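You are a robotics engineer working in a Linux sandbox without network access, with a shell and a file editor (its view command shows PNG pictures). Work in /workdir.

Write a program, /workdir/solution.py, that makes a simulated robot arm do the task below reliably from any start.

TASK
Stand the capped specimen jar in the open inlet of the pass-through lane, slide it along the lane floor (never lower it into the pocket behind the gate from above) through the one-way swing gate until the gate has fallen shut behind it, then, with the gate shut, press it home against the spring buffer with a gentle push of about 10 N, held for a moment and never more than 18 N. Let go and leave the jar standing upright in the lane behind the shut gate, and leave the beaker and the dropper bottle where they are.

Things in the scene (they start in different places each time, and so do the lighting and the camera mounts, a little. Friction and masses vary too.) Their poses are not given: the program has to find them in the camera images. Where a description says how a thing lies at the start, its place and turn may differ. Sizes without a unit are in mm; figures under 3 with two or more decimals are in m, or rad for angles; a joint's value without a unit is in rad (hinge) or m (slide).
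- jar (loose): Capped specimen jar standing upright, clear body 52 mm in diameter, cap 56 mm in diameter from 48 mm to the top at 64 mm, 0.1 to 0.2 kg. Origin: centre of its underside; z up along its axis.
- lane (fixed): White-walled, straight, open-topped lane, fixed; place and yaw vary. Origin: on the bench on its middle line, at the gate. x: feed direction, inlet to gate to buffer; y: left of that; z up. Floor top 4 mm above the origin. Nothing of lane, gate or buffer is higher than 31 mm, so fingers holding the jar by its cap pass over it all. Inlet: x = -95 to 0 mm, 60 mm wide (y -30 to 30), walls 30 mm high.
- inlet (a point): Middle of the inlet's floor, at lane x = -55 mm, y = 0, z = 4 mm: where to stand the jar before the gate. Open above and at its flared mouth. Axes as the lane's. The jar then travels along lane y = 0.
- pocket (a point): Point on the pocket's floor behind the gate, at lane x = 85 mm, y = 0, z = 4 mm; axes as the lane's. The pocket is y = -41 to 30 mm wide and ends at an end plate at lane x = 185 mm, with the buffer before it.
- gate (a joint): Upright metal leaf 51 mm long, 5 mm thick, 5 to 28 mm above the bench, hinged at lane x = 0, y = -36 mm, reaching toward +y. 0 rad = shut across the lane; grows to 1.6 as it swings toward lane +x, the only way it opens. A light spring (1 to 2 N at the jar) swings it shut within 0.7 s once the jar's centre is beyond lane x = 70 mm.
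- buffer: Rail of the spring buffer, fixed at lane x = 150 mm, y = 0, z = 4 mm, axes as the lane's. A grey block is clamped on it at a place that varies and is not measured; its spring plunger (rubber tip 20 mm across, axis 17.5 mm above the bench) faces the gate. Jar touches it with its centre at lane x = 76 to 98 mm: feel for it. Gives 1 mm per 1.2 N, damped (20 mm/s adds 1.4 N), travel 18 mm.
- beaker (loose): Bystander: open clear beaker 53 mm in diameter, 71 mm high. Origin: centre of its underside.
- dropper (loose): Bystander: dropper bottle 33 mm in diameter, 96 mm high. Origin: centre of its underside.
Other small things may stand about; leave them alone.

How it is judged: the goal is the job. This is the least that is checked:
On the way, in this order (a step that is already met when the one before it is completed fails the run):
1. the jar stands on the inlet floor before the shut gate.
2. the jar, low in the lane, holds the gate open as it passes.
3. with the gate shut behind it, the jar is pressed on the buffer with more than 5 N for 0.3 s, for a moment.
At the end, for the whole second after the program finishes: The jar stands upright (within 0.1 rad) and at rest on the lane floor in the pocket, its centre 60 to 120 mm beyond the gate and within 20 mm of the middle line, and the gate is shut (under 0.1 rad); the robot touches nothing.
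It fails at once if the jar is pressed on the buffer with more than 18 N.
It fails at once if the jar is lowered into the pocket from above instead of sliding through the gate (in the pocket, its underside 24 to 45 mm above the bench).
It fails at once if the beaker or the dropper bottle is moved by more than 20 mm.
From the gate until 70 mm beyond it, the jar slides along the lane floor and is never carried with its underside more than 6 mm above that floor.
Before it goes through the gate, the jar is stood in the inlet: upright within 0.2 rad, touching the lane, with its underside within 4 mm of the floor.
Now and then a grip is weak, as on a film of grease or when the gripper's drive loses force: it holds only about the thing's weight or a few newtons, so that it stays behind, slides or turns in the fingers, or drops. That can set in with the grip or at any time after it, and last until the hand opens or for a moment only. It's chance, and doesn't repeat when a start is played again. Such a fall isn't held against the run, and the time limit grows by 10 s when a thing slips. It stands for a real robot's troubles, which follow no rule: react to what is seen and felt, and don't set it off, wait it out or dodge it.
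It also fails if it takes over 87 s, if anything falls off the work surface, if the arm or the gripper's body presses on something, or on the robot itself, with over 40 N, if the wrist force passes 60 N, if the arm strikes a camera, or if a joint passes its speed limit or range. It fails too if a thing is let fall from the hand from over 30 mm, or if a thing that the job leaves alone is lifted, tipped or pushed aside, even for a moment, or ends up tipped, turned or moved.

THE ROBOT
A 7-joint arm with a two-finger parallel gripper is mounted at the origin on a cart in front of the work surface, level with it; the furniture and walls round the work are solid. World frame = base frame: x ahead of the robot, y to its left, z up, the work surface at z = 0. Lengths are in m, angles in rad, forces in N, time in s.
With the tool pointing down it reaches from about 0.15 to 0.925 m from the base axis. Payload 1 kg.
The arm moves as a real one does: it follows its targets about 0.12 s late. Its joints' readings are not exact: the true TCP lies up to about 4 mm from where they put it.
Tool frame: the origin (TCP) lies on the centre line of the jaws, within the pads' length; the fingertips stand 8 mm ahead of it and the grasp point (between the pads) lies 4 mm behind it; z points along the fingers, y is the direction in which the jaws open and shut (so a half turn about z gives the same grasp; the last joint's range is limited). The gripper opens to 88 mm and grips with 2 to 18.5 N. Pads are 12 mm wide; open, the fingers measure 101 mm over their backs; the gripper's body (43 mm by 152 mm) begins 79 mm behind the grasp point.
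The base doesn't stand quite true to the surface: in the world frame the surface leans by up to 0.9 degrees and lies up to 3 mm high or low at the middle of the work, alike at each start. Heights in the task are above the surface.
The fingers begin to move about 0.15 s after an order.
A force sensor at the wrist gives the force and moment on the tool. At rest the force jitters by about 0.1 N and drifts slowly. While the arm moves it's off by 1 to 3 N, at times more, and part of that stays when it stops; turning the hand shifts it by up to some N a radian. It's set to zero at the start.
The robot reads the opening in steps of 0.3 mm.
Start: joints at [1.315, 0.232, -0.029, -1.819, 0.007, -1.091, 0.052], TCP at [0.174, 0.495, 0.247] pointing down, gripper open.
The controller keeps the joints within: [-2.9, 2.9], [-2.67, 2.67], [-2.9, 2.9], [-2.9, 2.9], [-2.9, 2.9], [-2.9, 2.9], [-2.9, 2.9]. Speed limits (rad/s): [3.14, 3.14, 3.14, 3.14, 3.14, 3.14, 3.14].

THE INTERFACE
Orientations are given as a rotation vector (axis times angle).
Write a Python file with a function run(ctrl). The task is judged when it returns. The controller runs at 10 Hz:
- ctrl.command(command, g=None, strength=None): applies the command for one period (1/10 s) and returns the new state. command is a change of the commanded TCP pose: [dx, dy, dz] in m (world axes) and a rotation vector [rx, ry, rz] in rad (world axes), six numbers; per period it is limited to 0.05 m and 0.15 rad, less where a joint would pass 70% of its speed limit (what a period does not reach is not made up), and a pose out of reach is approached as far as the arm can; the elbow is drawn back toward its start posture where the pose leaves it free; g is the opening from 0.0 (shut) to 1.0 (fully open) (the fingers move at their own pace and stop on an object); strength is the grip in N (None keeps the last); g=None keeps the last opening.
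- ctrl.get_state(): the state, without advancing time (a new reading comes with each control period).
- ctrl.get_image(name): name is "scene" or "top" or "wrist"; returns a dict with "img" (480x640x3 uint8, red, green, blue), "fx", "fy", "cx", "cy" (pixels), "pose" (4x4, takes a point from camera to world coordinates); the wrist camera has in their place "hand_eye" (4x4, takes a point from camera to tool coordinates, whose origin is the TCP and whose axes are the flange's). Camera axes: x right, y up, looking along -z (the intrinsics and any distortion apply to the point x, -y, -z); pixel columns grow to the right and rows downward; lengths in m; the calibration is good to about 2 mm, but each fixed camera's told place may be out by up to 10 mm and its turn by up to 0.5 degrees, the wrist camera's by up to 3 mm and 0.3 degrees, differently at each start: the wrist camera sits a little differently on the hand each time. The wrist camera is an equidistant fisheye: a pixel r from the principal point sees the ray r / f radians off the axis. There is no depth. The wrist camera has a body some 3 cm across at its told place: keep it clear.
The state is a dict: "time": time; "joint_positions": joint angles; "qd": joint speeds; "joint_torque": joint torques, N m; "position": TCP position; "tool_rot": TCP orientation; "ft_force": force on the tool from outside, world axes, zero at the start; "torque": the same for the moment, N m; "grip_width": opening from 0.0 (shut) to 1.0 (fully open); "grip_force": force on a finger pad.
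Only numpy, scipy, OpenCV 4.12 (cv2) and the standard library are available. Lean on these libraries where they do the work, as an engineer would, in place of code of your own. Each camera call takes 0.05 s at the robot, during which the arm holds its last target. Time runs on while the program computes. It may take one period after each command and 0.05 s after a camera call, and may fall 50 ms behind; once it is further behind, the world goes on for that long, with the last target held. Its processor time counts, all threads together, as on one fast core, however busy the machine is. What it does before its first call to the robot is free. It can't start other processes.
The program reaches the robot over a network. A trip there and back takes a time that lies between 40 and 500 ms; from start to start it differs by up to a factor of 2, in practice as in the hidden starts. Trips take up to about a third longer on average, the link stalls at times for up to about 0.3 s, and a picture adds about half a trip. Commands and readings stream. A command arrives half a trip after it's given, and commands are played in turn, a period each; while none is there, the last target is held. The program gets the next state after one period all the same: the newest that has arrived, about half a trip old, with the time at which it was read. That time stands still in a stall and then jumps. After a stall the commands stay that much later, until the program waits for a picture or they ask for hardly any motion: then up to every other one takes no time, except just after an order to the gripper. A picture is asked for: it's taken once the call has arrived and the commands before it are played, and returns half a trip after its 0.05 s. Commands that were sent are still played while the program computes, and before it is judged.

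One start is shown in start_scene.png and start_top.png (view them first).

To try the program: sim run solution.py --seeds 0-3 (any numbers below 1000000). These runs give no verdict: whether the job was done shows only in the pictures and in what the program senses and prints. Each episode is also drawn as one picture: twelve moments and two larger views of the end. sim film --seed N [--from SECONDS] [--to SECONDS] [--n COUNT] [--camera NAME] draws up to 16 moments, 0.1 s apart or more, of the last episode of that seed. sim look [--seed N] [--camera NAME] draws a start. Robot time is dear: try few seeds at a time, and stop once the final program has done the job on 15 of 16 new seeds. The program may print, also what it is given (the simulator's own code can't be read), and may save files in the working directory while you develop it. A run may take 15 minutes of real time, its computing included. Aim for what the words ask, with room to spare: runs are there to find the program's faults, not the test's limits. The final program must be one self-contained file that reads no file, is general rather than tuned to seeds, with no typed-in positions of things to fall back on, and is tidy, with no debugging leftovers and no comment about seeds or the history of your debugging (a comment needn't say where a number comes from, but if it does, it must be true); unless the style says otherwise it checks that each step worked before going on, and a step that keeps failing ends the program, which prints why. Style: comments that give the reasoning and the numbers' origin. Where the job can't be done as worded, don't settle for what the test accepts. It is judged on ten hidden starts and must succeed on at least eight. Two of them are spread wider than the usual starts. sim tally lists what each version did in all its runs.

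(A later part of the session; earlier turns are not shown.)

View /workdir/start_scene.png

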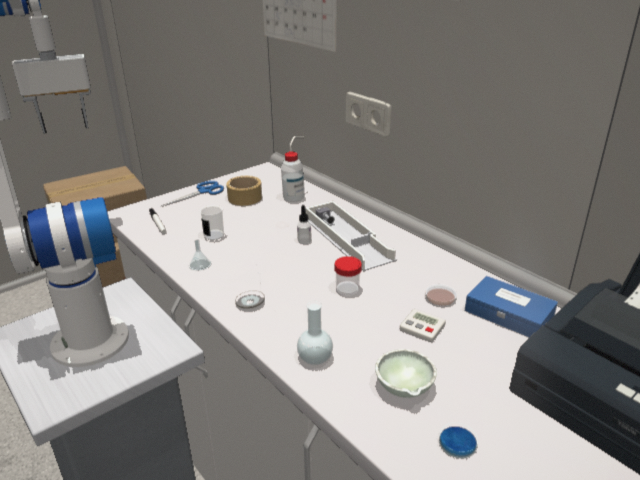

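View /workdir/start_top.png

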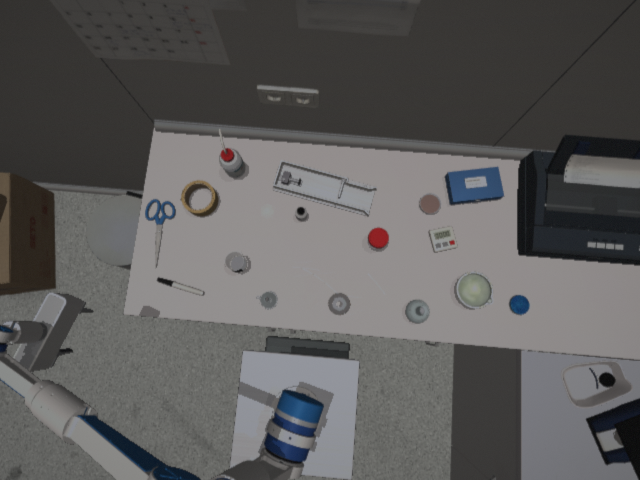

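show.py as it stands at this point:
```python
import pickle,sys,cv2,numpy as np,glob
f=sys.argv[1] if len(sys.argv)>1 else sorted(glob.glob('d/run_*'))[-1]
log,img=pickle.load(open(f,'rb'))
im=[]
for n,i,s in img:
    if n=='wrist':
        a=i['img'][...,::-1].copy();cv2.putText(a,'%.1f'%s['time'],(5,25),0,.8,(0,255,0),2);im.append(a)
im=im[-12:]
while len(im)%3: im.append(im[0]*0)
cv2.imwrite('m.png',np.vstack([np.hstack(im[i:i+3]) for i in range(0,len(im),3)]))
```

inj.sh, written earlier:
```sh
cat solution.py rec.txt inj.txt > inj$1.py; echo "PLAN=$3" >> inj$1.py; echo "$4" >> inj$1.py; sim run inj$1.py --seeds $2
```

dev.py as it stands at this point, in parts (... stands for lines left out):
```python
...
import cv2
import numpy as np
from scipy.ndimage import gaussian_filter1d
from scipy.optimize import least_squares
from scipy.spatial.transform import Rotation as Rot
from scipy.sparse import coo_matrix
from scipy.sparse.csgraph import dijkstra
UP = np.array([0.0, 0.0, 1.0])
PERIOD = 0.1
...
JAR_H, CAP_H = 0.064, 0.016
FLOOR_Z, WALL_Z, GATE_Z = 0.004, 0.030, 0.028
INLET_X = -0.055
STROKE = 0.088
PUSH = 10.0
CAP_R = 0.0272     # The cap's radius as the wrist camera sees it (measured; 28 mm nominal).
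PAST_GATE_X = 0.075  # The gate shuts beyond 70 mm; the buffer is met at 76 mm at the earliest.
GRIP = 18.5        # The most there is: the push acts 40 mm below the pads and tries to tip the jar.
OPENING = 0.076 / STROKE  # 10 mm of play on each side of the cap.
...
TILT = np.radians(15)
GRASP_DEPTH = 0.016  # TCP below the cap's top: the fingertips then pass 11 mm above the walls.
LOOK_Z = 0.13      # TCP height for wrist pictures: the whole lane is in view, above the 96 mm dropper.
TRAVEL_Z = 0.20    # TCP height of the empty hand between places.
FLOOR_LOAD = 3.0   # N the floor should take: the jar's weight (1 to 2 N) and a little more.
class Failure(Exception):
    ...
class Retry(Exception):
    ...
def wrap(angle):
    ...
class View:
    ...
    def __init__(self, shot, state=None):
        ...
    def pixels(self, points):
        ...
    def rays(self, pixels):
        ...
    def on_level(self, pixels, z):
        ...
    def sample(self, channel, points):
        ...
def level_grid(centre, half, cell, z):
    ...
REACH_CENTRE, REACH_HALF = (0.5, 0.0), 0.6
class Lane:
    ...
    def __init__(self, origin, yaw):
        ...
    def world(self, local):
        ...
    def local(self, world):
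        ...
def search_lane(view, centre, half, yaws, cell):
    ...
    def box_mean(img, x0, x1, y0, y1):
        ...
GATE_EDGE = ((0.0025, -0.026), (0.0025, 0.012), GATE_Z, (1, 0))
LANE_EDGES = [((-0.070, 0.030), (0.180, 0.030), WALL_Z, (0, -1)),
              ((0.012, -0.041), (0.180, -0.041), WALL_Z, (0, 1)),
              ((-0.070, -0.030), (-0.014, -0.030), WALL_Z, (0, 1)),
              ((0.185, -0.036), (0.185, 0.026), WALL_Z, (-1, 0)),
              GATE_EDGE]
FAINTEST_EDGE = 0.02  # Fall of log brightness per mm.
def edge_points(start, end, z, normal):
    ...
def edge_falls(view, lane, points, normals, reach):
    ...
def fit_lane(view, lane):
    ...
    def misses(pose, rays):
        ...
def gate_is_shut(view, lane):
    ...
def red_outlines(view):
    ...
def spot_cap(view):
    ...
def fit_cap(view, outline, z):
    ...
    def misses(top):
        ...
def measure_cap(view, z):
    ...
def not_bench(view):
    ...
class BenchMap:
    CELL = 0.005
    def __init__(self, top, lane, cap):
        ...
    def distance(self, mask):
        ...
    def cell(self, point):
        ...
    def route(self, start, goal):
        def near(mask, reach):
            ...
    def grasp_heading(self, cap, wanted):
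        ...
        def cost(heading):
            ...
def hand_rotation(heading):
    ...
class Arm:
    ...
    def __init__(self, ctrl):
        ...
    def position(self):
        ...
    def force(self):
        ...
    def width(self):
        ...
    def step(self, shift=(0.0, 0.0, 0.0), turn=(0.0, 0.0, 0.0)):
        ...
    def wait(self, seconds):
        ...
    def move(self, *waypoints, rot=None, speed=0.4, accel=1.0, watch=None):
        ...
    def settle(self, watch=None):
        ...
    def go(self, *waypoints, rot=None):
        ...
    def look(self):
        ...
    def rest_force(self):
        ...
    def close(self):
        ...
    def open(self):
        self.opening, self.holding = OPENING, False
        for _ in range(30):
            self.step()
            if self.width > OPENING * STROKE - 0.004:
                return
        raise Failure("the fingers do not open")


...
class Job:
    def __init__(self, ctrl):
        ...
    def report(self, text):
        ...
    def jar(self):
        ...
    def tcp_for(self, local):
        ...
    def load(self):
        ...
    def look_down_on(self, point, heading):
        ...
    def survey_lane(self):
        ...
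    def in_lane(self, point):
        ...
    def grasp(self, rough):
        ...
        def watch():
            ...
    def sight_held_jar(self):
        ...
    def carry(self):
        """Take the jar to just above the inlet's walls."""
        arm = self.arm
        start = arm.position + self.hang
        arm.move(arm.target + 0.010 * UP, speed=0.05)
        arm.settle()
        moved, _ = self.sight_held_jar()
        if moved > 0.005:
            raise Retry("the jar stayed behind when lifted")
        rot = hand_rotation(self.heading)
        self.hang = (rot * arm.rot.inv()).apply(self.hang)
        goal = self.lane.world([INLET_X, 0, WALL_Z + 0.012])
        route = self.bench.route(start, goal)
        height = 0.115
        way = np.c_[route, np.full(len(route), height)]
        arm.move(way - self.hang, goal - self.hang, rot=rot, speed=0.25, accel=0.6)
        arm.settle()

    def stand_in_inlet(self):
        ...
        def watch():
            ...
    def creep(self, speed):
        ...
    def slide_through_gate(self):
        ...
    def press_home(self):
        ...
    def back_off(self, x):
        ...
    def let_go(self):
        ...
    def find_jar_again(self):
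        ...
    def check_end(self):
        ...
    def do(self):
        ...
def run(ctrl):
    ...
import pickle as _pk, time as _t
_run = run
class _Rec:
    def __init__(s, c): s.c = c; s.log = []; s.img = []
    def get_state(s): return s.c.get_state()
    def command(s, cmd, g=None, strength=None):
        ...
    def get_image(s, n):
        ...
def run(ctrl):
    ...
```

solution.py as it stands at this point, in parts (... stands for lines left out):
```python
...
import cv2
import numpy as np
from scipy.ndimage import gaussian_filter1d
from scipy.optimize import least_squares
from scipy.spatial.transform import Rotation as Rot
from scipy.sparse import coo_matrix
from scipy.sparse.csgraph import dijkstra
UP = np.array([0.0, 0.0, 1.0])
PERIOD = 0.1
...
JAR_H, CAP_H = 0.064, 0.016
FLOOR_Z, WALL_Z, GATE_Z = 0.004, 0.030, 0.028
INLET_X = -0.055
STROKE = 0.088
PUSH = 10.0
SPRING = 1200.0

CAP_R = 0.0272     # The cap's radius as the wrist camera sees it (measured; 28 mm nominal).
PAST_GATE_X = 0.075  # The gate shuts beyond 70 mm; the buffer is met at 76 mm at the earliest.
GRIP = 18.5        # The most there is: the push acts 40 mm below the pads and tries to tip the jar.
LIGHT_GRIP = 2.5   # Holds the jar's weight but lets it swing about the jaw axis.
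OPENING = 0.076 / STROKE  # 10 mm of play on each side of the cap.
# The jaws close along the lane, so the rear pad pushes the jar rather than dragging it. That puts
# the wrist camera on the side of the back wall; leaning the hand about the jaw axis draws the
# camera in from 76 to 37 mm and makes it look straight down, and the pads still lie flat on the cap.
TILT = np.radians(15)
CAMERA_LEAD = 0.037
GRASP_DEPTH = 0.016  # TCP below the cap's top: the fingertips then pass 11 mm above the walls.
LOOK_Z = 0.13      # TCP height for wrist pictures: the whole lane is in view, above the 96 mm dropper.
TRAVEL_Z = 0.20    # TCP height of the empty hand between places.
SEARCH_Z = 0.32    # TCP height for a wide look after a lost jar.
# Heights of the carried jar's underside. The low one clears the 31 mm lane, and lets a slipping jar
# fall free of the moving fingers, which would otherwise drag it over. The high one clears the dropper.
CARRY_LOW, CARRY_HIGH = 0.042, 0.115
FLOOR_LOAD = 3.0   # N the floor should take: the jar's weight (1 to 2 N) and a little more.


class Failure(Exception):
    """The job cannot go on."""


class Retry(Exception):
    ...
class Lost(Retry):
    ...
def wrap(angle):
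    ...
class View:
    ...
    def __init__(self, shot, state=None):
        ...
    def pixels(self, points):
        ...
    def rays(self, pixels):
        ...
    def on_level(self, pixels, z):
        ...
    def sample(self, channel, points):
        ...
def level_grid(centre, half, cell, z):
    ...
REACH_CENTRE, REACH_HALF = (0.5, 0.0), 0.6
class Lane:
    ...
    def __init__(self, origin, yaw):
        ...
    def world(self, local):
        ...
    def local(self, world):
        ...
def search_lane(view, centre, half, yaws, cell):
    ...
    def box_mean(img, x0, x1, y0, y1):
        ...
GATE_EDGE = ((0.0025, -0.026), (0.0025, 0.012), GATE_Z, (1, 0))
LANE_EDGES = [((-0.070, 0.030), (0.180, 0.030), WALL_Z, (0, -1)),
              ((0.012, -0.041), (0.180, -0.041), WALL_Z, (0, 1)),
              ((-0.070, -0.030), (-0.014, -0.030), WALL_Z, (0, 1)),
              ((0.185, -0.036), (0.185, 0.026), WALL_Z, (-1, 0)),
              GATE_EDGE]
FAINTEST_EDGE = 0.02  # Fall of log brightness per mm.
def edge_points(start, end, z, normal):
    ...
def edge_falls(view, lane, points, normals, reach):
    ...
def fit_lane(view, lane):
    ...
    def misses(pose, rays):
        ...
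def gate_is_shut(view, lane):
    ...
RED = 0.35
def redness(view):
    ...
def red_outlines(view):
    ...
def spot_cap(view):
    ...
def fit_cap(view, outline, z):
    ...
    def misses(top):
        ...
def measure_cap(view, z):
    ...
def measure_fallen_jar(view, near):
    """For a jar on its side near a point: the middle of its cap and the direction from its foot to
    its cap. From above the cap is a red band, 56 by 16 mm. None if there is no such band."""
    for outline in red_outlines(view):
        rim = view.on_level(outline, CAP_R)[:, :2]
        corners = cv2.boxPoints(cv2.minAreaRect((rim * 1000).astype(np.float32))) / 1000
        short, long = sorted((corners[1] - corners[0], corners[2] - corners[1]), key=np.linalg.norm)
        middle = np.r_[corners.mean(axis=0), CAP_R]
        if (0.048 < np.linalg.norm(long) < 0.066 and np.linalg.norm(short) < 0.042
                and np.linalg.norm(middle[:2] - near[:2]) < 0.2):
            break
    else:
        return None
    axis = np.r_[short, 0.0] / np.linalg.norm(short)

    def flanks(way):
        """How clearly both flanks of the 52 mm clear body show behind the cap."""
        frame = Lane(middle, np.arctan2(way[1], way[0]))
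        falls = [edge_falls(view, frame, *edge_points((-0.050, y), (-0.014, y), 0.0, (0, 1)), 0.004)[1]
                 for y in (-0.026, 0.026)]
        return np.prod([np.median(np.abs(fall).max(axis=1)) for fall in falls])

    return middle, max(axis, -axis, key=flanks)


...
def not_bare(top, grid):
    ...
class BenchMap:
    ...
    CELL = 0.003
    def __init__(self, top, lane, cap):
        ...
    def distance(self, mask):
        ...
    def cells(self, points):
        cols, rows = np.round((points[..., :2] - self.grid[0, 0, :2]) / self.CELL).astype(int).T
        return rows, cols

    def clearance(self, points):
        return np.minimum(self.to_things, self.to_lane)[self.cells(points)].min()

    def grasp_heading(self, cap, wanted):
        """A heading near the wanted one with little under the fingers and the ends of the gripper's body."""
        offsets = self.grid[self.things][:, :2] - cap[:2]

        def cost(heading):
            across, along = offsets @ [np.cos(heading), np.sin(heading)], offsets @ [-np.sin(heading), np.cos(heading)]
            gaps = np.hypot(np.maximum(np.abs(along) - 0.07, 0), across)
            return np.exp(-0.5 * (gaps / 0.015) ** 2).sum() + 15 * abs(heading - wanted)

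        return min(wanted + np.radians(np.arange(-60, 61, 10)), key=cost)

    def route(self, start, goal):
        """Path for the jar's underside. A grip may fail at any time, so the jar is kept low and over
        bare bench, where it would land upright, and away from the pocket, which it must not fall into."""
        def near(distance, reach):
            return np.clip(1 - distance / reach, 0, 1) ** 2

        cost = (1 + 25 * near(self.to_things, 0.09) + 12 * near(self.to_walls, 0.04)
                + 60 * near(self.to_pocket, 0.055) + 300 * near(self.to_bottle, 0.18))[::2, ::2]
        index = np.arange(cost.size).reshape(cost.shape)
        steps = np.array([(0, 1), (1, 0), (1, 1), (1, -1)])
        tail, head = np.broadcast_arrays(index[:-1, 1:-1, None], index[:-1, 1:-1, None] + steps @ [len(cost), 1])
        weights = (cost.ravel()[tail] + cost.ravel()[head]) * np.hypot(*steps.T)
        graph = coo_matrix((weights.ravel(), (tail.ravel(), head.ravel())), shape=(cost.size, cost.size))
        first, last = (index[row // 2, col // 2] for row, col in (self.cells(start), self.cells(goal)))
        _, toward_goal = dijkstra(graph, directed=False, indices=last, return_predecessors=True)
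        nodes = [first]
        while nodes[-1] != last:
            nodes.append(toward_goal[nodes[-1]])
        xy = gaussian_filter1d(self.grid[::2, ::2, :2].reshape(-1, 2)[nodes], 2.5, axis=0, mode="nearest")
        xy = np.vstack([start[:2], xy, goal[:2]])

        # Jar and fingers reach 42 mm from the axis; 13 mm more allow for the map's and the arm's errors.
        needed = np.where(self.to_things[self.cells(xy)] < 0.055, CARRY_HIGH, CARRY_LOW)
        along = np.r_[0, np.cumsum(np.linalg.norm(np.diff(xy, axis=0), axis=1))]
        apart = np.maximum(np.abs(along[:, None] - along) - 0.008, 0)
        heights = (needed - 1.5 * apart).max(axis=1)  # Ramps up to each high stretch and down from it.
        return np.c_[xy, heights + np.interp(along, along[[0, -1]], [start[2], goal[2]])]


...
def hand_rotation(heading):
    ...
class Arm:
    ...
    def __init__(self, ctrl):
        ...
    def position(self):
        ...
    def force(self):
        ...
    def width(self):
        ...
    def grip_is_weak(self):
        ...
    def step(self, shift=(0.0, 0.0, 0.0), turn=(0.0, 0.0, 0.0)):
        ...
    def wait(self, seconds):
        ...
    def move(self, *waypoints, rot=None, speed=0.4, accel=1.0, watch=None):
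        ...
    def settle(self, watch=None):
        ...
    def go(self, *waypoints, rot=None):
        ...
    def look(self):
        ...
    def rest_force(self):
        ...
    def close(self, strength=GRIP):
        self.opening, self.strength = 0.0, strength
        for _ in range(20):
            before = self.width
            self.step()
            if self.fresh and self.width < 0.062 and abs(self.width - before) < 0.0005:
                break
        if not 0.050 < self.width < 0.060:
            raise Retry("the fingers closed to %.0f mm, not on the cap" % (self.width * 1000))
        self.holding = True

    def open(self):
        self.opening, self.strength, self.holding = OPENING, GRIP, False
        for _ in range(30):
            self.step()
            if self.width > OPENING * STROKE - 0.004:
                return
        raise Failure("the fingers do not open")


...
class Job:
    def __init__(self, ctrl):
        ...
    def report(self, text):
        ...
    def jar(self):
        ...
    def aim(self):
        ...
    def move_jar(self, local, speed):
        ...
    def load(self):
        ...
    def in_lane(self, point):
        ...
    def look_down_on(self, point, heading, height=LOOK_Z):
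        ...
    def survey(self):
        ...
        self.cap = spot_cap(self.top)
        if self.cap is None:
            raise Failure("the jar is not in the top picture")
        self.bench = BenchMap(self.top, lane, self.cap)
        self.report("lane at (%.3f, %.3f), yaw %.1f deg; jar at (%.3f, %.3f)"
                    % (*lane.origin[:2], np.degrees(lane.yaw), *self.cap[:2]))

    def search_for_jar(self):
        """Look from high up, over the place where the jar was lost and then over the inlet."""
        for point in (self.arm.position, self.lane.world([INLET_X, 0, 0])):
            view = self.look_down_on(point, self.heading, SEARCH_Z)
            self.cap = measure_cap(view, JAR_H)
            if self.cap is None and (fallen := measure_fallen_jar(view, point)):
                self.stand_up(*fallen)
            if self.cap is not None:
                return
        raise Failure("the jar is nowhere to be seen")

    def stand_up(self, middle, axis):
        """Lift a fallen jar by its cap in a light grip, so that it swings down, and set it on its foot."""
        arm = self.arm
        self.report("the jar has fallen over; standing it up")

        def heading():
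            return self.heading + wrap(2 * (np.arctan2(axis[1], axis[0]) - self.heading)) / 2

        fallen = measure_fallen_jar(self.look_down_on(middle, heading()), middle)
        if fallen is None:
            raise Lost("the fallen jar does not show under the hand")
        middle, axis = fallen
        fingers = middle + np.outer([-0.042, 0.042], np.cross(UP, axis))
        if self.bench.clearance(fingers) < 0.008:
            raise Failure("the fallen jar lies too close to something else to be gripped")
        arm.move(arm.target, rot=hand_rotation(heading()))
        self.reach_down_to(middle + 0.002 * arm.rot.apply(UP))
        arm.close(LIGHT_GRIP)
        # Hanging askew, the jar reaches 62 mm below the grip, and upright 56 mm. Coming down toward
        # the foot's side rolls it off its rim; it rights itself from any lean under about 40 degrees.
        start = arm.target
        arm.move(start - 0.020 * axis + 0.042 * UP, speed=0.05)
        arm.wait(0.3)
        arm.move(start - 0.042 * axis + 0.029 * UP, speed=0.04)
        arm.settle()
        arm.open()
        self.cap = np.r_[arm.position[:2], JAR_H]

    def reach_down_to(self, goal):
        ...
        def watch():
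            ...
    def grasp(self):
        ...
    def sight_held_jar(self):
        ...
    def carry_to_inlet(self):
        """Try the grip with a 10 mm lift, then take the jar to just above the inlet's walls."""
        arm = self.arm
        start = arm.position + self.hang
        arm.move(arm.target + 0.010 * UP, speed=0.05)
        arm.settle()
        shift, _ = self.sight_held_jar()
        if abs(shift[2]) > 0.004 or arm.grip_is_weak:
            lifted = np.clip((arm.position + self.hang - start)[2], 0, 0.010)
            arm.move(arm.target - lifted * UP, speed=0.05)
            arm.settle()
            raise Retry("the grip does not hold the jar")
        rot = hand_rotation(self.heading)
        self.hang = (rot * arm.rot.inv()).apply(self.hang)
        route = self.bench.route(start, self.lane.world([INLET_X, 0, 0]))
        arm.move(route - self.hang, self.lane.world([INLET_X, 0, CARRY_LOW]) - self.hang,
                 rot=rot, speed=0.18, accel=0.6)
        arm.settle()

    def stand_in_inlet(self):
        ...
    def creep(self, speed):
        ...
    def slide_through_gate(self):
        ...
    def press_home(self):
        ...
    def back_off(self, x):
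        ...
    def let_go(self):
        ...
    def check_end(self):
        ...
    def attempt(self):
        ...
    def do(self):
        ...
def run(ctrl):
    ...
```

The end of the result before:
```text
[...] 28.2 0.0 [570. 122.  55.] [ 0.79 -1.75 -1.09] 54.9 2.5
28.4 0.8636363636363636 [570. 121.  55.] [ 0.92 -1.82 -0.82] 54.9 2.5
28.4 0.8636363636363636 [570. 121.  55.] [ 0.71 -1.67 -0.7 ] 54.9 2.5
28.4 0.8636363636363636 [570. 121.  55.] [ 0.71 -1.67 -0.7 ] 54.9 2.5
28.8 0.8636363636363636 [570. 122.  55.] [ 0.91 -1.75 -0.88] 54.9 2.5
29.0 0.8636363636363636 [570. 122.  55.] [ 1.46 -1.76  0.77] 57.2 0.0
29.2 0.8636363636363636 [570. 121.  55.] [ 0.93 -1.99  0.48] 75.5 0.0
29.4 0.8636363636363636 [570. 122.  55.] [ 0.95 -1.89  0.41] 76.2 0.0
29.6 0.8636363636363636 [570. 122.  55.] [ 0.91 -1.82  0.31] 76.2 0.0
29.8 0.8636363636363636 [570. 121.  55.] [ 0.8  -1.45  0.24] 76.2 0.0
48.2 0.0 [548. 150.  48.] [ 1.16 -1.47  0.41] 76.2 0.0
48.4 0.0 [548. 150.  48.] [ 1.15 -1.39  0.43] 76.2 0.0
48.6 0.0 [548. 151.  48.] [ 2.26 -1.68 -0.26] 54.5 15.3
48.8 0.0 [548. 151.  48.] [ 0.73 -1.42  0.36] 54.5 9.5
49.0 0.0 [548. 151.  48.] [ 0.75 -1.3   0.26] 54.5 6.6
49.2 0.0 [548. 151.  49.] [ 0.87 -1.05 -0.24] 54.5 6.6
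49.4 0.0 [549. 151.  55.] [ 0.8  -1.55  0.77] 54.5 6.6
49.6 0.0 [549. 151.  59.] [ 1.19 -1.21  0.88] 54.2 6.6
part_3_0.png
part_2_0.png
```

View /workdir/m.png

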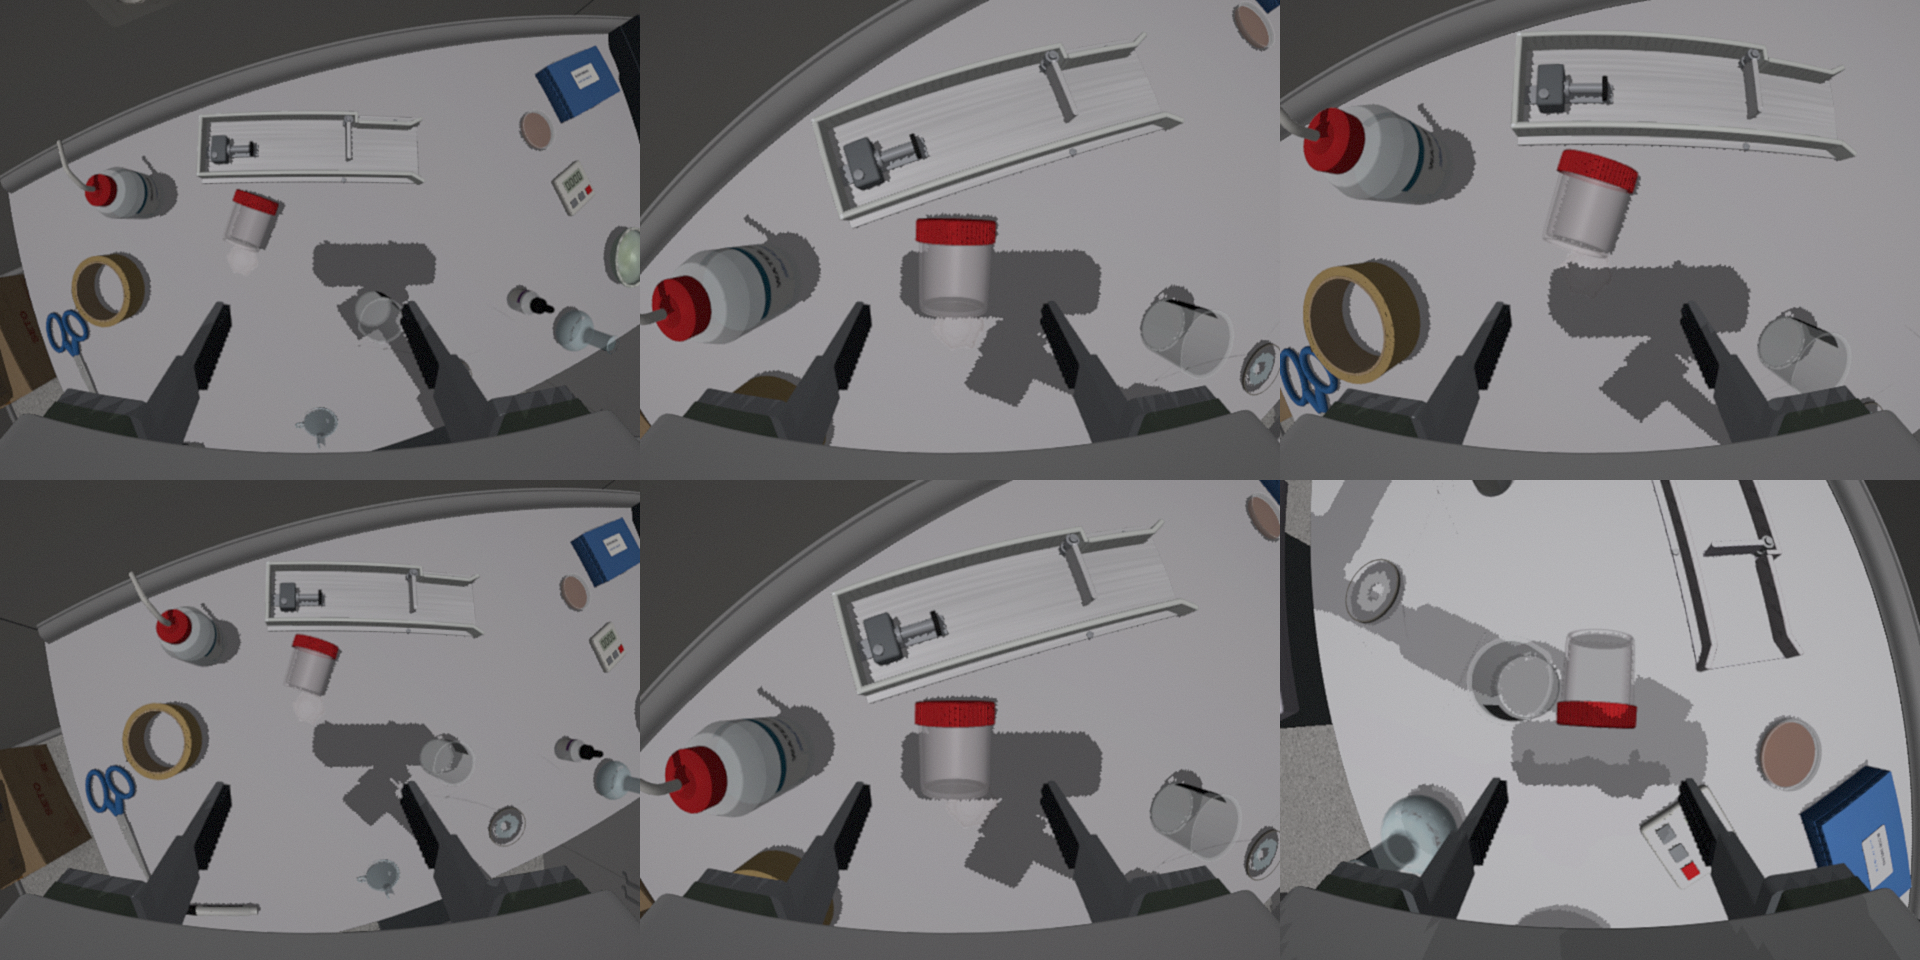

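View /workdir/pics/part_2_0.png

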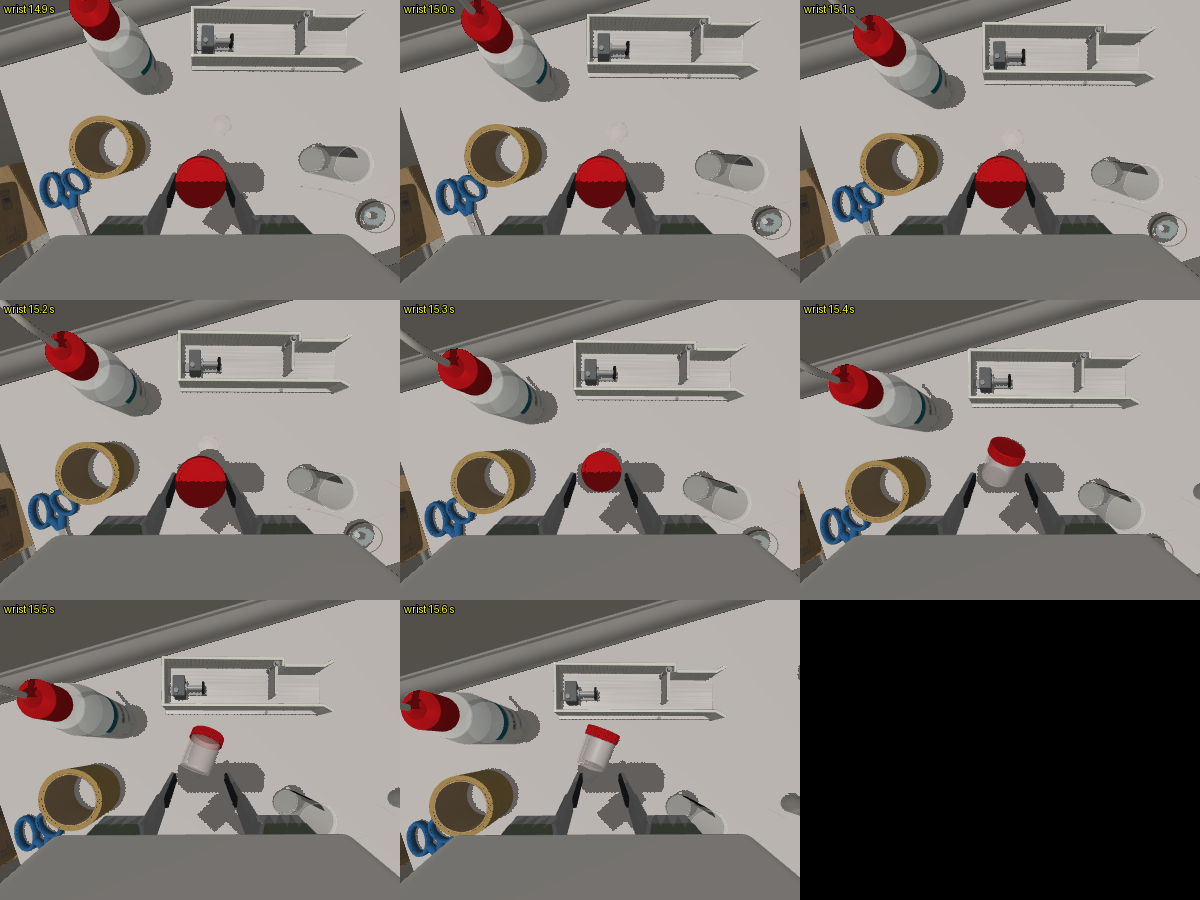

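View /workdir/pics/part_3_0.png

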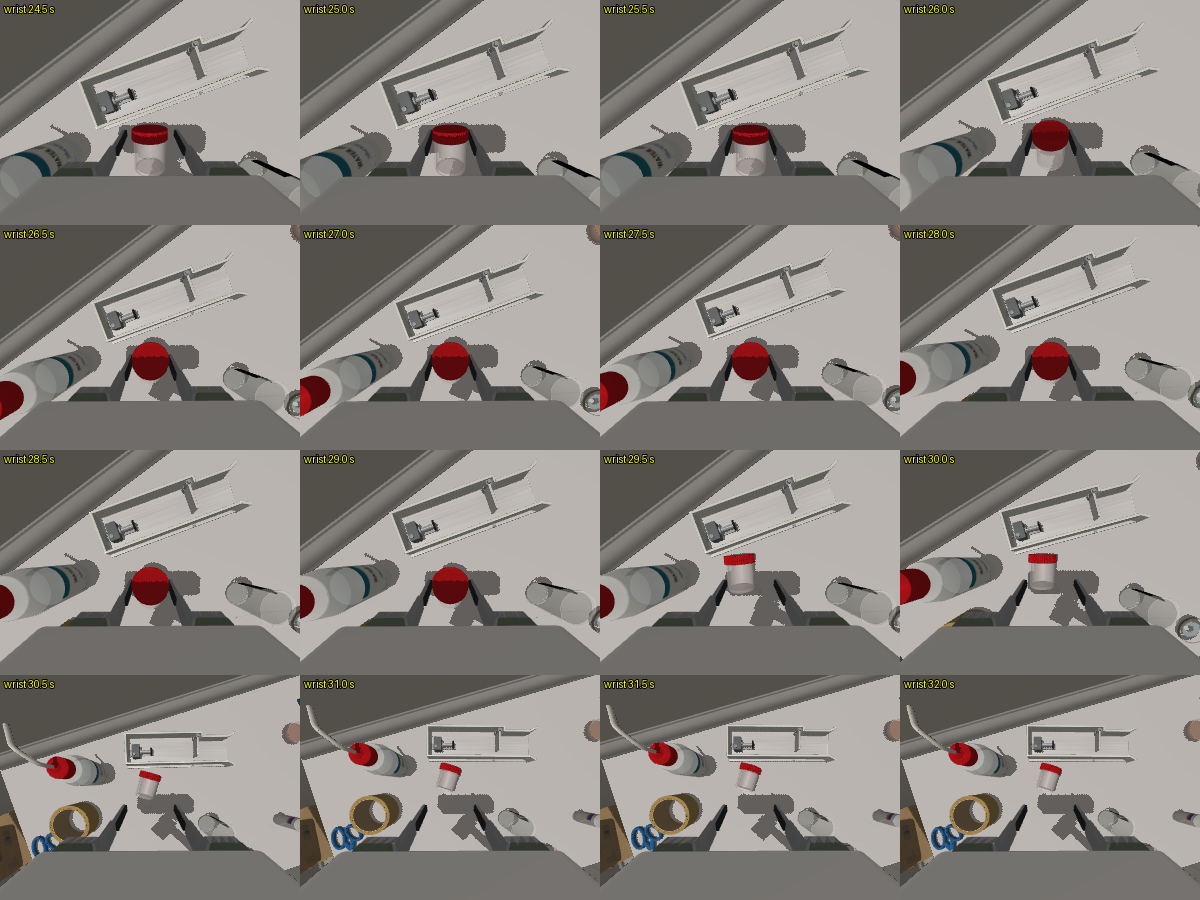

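```bash
cd /workdir; sim film --seed 0 --from 28.9 --to 29.4 --n 6 --camera wrist; python3 - <<'E'
import pickle,numpy as np,cv2
np.set_printoptions(precision=2,suppress=True)
log,img=pickle.load(open('d/run_17992264502.pkl','rb'))
for c,g,s in log:
    if (39.5<s['time']<44.5 and round(s['time']*10)%2==0) or 78<s['time']<80.5 and round(s['time']*10)%2==0: print('%.1f'%s['time'],g,(s['position']*1000).round(),s['ft_force'],s['torque'],'%.1f %.1f'%(s['grip_width']*88,s['grip_force']))
print([round(s['time'],1) for n,i,s in img])
E
```

View /workdir/pics/part_4_0.png

```text
picture: /workdir/pics/part_4_0.png
39.6 0.0 [608. 109.  25.] [ 0.84 -1.57  0.49] [-0.    0.02 -0.03] 71.8 0.0
39.8 0.0 [608. 109.  25.] [ 0.71 -1.7   0.19] [-0.    0.07 -0.04] 54.9 2.5
40.0 0.0 [608. 109.  25.] [ 0.9  -1.62 -0.34] [ 0.01  0.07 -0.03] 54.9 2.5
40.2 0.0 [608. 109.  25.] [ 1.   -1.52 -0.44] [ 0.02  0.09 -0.02] 54.9 2.5
40.4 0.0 [608. 109.  26.] [ 1.1  -1.61 -0.62] [ 0.02  0.07 -0.02] 54.9 2.5
40.6 0.0 [607. 110.  30.] [ 1.04 -1.73 -1.12] [ 0.03  0.09 -0.04] 54.9 2.5
40.8 0.0 [604. 112.  38.] [ 0.92 -2.02 -1.12] [ 0.01  0.08 -0.03] 54.9 2.5
41.0 0.0 [600. 114.  46.] [ 0.84 -2.19 -1.24] [ 0.02  0.07 -0.03] 54.9 2.5
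41.2 0.0 [597. 117.  55.] [ 0.9  -1.91 -0.79] [ 0.02  0.07 -0.03] 54.9 2.5
41.4 0.0 [594. 119.  62.] [ 1.24 -1.82 -1.04] [ 0.03  0.08 -0.03] 54.9 2.5
41.6 0.0 [592. 120.  67.] [ 0.8  -1.73 -0.91] [ 0.04  0.07 -0.02] 54.9 2.5
41.8 0.0 [592. 120.  68.] [ 0.74 -1.59 -0.97] [ 0.03  0.08 -0.01] 54.9 2.5
42.0 0.0 [592. 120.  67.] [ 1.01 -1.62 -0.95] [ 0.02  0.07 -0.03] 54.9 2.5
42.2 0.0 [590. 121.  66.] [ 1.4  -1.7  -1.03] [ 0.02  0.07 -0.03] 54.9 2.5
42.4 0.0 [586. 124.  64.] [ 0.74 -1.77 -0.96] [ 0.02  0.08 -0.03] 54.9 2.5
42.6 0.0 [580. 128.  60.] [ 0.78 -2.05 -0.84] [ 0.02  0.08 -0.05] 54.9 2.5
42.8 0.0 [576. 131.  56.] [ 1.17 -1.7  -0.92] [ 0.03  0.08 -0.02] 54.9 2.5
43.0 0.0 [574. 132.  55.] [ 0.92 -1.51 -0.8 ] [ 0.03  0.08 -0.02] 54.9 2.5
43.2 0.8636363636363636 [574. 132.  55.] [ 0.84 -1.68 -0.63] [ 0.03  0.06 -0.04] 54.9 2.5
43.4 0.8636363636363636 [574. 132.  55.] [ 1.1  -1.86 -0.74] [-0.01 -0.03 -0.03] 54.2 18.7
43.6 0.8636363636363636 [574. 132.  55.] [ 0.98 -1.81  0.43] [-0.01  0.02 -0.03] 57.2 0.0
43.8 0.8636363636363636 [574. 132.  55.] [ 0.69 -1.66  0.58] [-0.01  0.03 -0.02] 75.5 0.0
44.2 0.8636363636363636 [573. 132.  55.] [ 1.15 -1.23  0.6 ] [ 0.    0.03 -0.02] 76.2 0.0
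44.4 0.8636363636363636 [573. 132.  63.] [ 0.27 -1.71 -0.64] [-0.01  0.05 -0.03] 76.2 0.0
78.2 0.0 [667.  61.  51.] [-0.12 -5.23  2.76] [-0.75  0.13 -0.2 ] 58.2 2.0
78.4 0.0 [668.  63.  50.] [ 0.03 -5.06  2.76] [-0.77  0.12 -0.22] 62.2 2.0
78.6 0.0 [668.  65.  50.] [ 0.14 -5.31  3.26] [-0.79  0.1  -0.21] 66.2 2.0
78.8 0.0 [668.  65.  50.] [-0.37 -4.78  4.62] [-0.82  0.13 -0.23] 66.5 2.0
79.2 0.0 [666.  59.  50.] [ 1.92 -2.7   2.44] [-0.4  -0.14 -0.12] 54.9 2.0
79.4 0.0 [665.  58.  50.] [ 1.68 -2.09  2.4 ] [-0.28 -0.14 -0.09] 54.9 2.0
79.8 0.0 [665.  57.  50.] [ 1.26 -0.93  2.94] [-0.01 -0.07 -0.01] 54.2 18.5
80.0 0.8636363636363636 [665.  56.  50.] [ 1.17 -0.71  2.95] [ 0.01 -0.07  0.01] 54.2 18.5
80.2 0.8636363636363636 [665.  56.  50.] [ 1.05 -0.82  2.74] [ 0.01 -0.06  0.  ] 54.2 18.5
80.4 0.8636363636363636 [665.  56.  50.] [ 1.18 -1.34  0.37] [-0.02  0.04 -0.02] 57.2 0.0
[0.3, 5.5, 9.0, 13.0, 19.2, 21.7, 31.8, 34.4, 36.8, 46.1, 50.2, 53.6, 57.9, 62.8, 74.7, 82.7, 86.2, 87.7]
```

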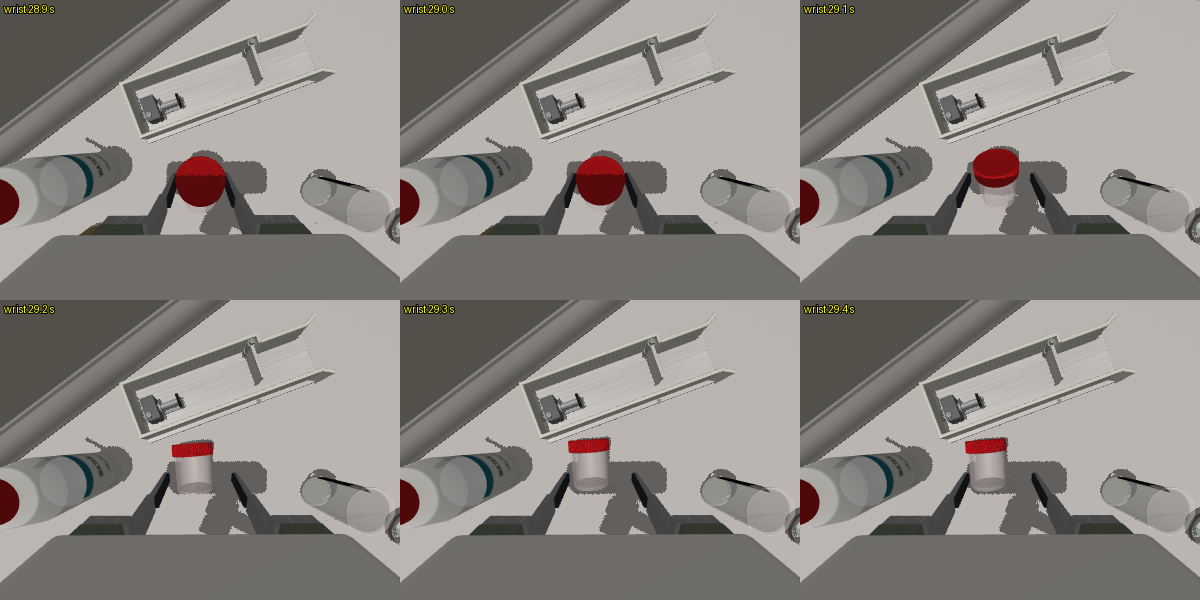

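```bash
cd /workdir; python3 - <<'E'
s=open('solution.py').read()
def rep(a,b):
    global s
    assert s.count(a)==1,a
    s=s.replace(a,b)
a=s.index("        # Hanging askew"); b=s.index("        arm.settle()\n        arm.open()")
s=s[:a]+'''        # Friction in the pads leaves it hanging some 25 degrees askew, too far to right itself. So it is
        # lowered until its rim is felt on the bench, and rolled over the rim: 56 mm * sin 25 = 24 mm,
        # of which 5 mm pass before the touch is known.
        start = arm.target
        arm.move(start - 0.005 * axis + 0.036 * UP, speed=0.06)
        arm.settle()
        hanging = arm.rest_force()[2]
        while arm.force[2] < hanging + 0.8 and arm.target[2] > start[2] + 0.015:
            arm.step(-0.008 * PERIOD * arm.fresh * (axis + UP))
        arm.move(arm.target - 0.019 * axis, speed=0.04)
'''+s[b:]
rep("LIGHT_GRIP = 2.5 ","LIGHT_GRIP = 2.0 ")
rep("self.opening, self.strength, self.holding = OPENING, GRIP, False","self.opening, self.holding = OPENING, False")
rep("speed=0.18, accel=0.6","speed=CARRY_SPEED, accel=0.6")
rep("FLOOR_LOAD = 3.0 ","CARRY_SPEED = 0.18\nFLOOR_LOAD = 3.0 ")
rep("self.opening, self.strength = 0.0, strength","self.opening, self.strength = 0.0, strength")
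rep('''        self.opening, self.holding = OPENING, False
        for _ in range(30):
            self.step()
            if self.width > OPENING * STROKE - 0.004:
''','''        self.opening, self.holding = OPENING, False
        for _ in range(30):
            self.step()
            if self.width > OPENING * STROKE - 0.004:
''')
open('solution.py','w').write(s)
E
bash inj.sh A 14 "{'carry_to_inlet':(22,25,'drop')}" &
bash inj.sh B 0 "{'carry_to_inlet':(46,49,'drop'),'slide_through_gate':(12,70,'weak')}" "CARRY_SPEED=0.1"; wait
```

```text
seed 14: ran (20.75 s, 0.92 s of it while the program computed)
  peaks (forces smoothed over 0.04 s; joint_speed as a share of its limit): {'wrist_N': 2.45, 'joint_speed': 0.23}
  printed:
      5.0 s  lane at (0.679, -0.023), yaw 101.8 deg; jar at (0.454, 0.000)
    INJECT carry_to_inlet drop [ 0.46312762 -0.01957962  0.08952311]
     13.8 s  the jar has left the fingers; gripping afresh
     19.4 s  giving up: the jar is nowhere to be seen
    d/run_17992266529.pkl
seed 14 drawn, picture: /workdir/pics/film_19_14.png
1 run
seed 0: ran (78.21 s, 0.92 s of it while the program computed)
  peaks (forces smoothed over 0.04 s; joint_speed as a share of its limit): {'wrist_N': 12.17, 'joint_speed': 0.32}
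  printed:
      5.1 s  lane at (0.637, -0.034), yaw 72.9 deg; jar at (0.445, 0.259)
    INJECT carry_to_inlet drop [0.51171919 0.16498743 0.09014686]
     17.1 s  the jar has left the fingers; gripping afresh
     20.6 s  the jar has fallen over; standing it up
     51.0 s  the jar stands in the inlet
    INJECT slide_through_gate weak [ 0.62582585 -0.0713954   0.05013974]
     57.4 s  the grip is not firm enough for the push; gripping afresh
     65.2 s  the gate has fallen shut behind the jar
     74.2 s  pressed home with 10.0 N, the buffer met at 93 mm
     76.8 s  done: the jar stands at lane x = 91 mm, y = 0 mm, and the gate is shut
    d/run_17992267304.pkl
seed 0 drawn, picture: /workdir/pics/film_18_0.png
1 run
```

```bash
cd /workdir; python3 show.py d/run_17992266529.pkl; sim film --seed 0 --from 16.6 --to 17.1 --n 6 --camera wrist;  sim film --seed 14 --from 13.2 --to 14.3 --n 12 --camera wrist
```

View /workdir/m.png

View /workdir/pics/part_5_0.png

```text
picture: /workdir/pics/part_5_0.png
picture: /workdir/pics/part_6_14.png
```

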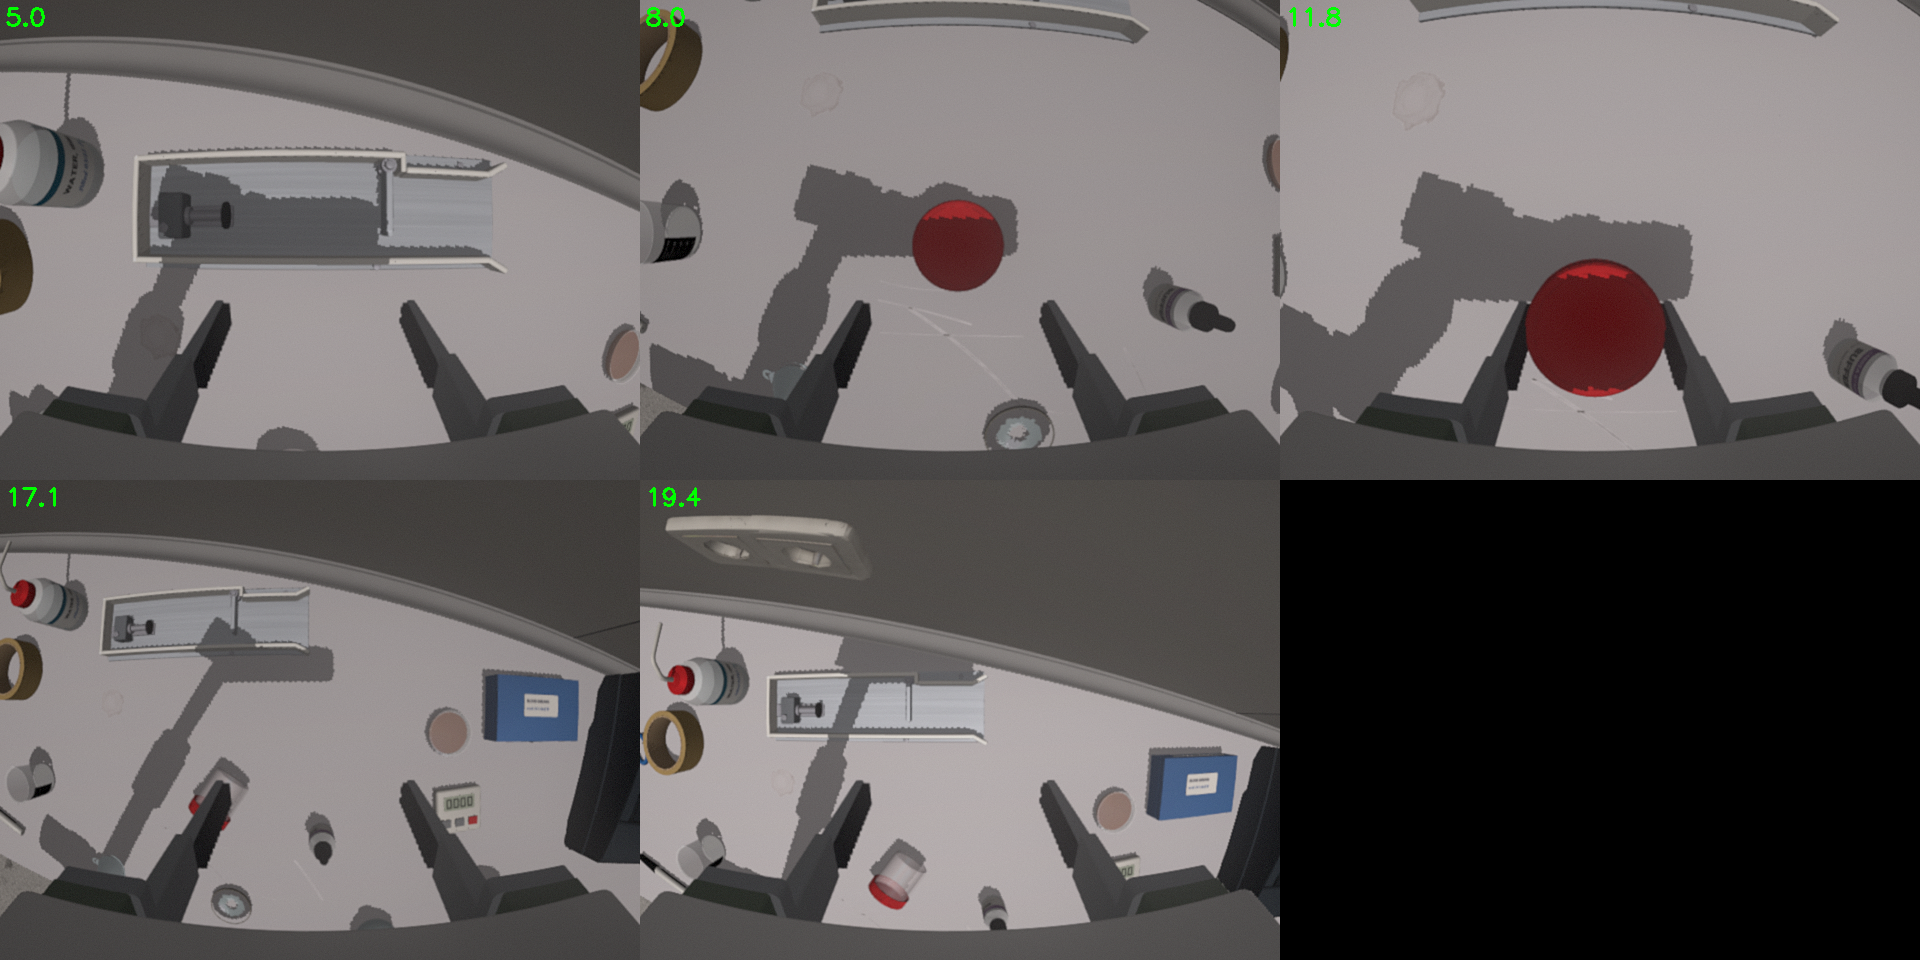

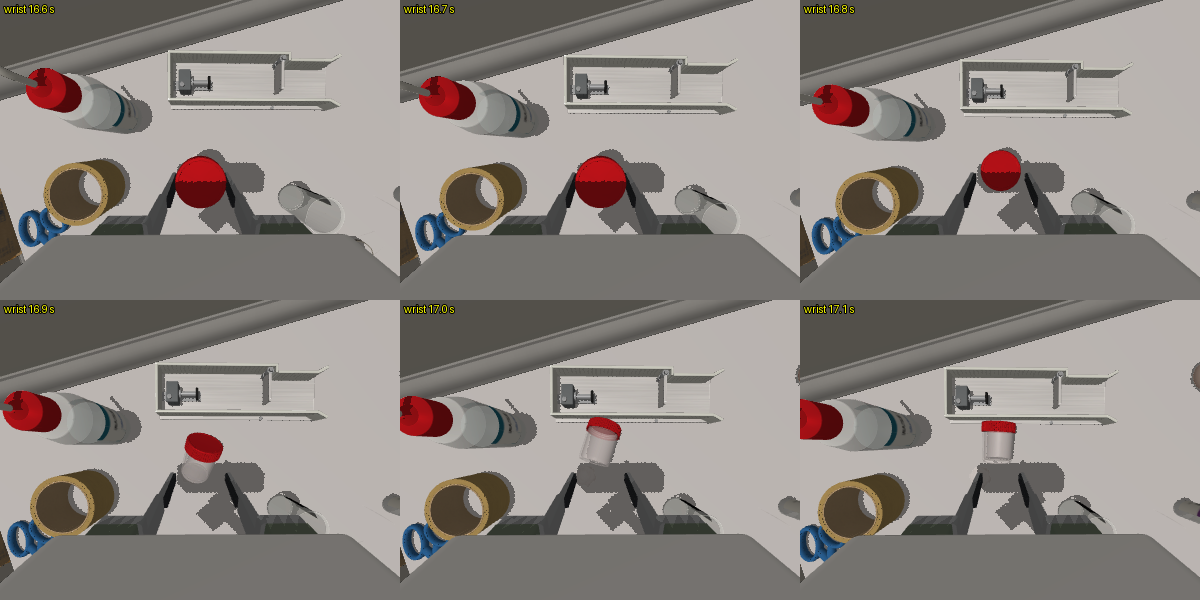

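```bash
cd /workdir; python3 - <<'E'
s=open('solution.py').read()
def rep(a,b):
    global s
    assert s.count(a)==1,a
    s=s.replace(a,b)
a=s.index("    def search_for_jar"); b=s.index("        fingers = middle")
s=s[:a]+'''    def search_for_jar(self):
        """Look for red from high up, then closely to see whether the jar stands or lies."""
        # The fingers hide what is on the base's side of the camera, so the first look is from that side.
        for point in (self.arm.position * 0.85, self.lane.world([INLET_X, 0, 0])):
            patch = self.bench.stray_red(self.look_down_on(point, self.heading, SEARCH_Z))
            if patch is None:
                continue
            view = self.look_down_on(patch, self.heading)
            self.cap = measure_cap(view, JAR_H)
            if self.cap is None and (fallen := measure_fallen_jar(view, patch)):
                self.stand_up(*fallen)
            if self.cap is not None:
                return
        raise Failure("the jar is not to be seen, either standing or lying on its side")

    def stand_up(self, middle, axis):
        """Lift a fallen jar by its cap in a light grip, so that it swings down, and set it on its foot."""
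        arm = self.arm
        self.report("the jar has fallen over; standing it up")
'''+s[b:]
rep('''        arm.move(arm.target, rot=hand_rotation(heading()))
''','''        # Jaws across the jar, by the smaller of the two turns that do it.
        heading = self.heading + wrap(2 * (np.arctan2(axis[1], axis[0]) - self.heading)) / 2
        arm.go(np.r_[middle[:2], LOOK_Z], rot=hand_rotation(heading))
''')
rep("near[:2]) < 0.2)","near[:2]) < 0.07)")
rep('''    def grasp_heading(self''','''    def stray_red(self, view):
        """Place of the largest red patch in a wrist picture that could be the jar's cap, or None."""
        for outline in sorted(red_outlines(view), key=len, reverse=True):
            rim, at_bottle_height = view.on_level(outline, 0.04), view.on_level(outline, 0.12).mean(axis=0)
            if (np.ptp(rim, axis=0).max() < 0.09 and np.abs(rim[:, :2] - REACH_CENTRE).max() < REACH_HALF
                    and self.to_bottle[self.cells(at_bottle_height)] > 0.06):
                return rim.mean(axis=0)
        return None

    def grasp_heading(self''')
rep("        return rows, cols\n","        return np.clip(rows, 0, len(self.grid) - 1), np.clip(cols, 0, len(self.grid) - 1)\n")
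rep("CARRY_SPEED = 0.18\n","")
rep("speed=CARRY_SPEED","speed=0.25")
rep('''so the jar is kept low and over
        bare bench, where it would land upright, and away from the pocket, which it must not fall into."""''','''so the jar is kept low and over
        bare bench, where it can be picked up again, and away from the pocket, which it must not fall into."""''')
open('solution.py','w').write(s)
E
bash inj.sh A 14 "{'carry_to_inlet':(22,25,'drop')}" &
bash inj.sh B 8 "{'carry_to_inlet':(26,29,'drop')}" ; wait
```

```text
seed 8: ran (27.25 s, 1.38 s of it while the program computed)
  peaks (forces smoothed over 0.04 s; joint_speed as a share of its limit): {'wrist_N': 1.91, 'joint_speed': 0.26}
  printed:
      5.4 s  lane at (0.552, -0.024), yaw 99.1 deg; jar at (0.332, -0.304)
    INJECT carry_to_inlet drop [ 0.39605374 -0.23727333  0.08934296]
     15.3 s  the jar has left the fingers; gripping afresh
     25.8 s  giving up: the jar is not to be seen, either standing or lying on its side
    d/run_17992268408.pkl
seed 8 drawn, picture: /workdir/pics/film_21_8.png
1 run
seed 14: ran (51.72 s, 2.16 s of it while the program computed)
  peaks (forces smoothed over 0.04 s; joint_speed as a share of its limit): {'wrist_N': 10.62, 'joint_speed': 0.23}
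  printed:
      5.9 s  lane at (0.679, -0.023), yaw 101.8 deg; jar at (0.454, 0.000)
    INJECT carry_to_inlet drop [ 0.48935972 -0.04619369  0.0897191 ]
     14.8 s  the jar has left the fingers; gripping afresh
     33.5 s  the jar stands in the inlet
     39.8 s  the gate has fallen shut behind the jar
     48.1 s  pressed home with 9.8 N, the buffer met at 91 mm
     50.3 s  done: the jar stands at lane x = 90 mm, y = -1 mm, and the gate is shut
    d/run_17992268683.pkl
seed 14 drawn, picture: /workdir/pics/film_20_14.png
1 run
```

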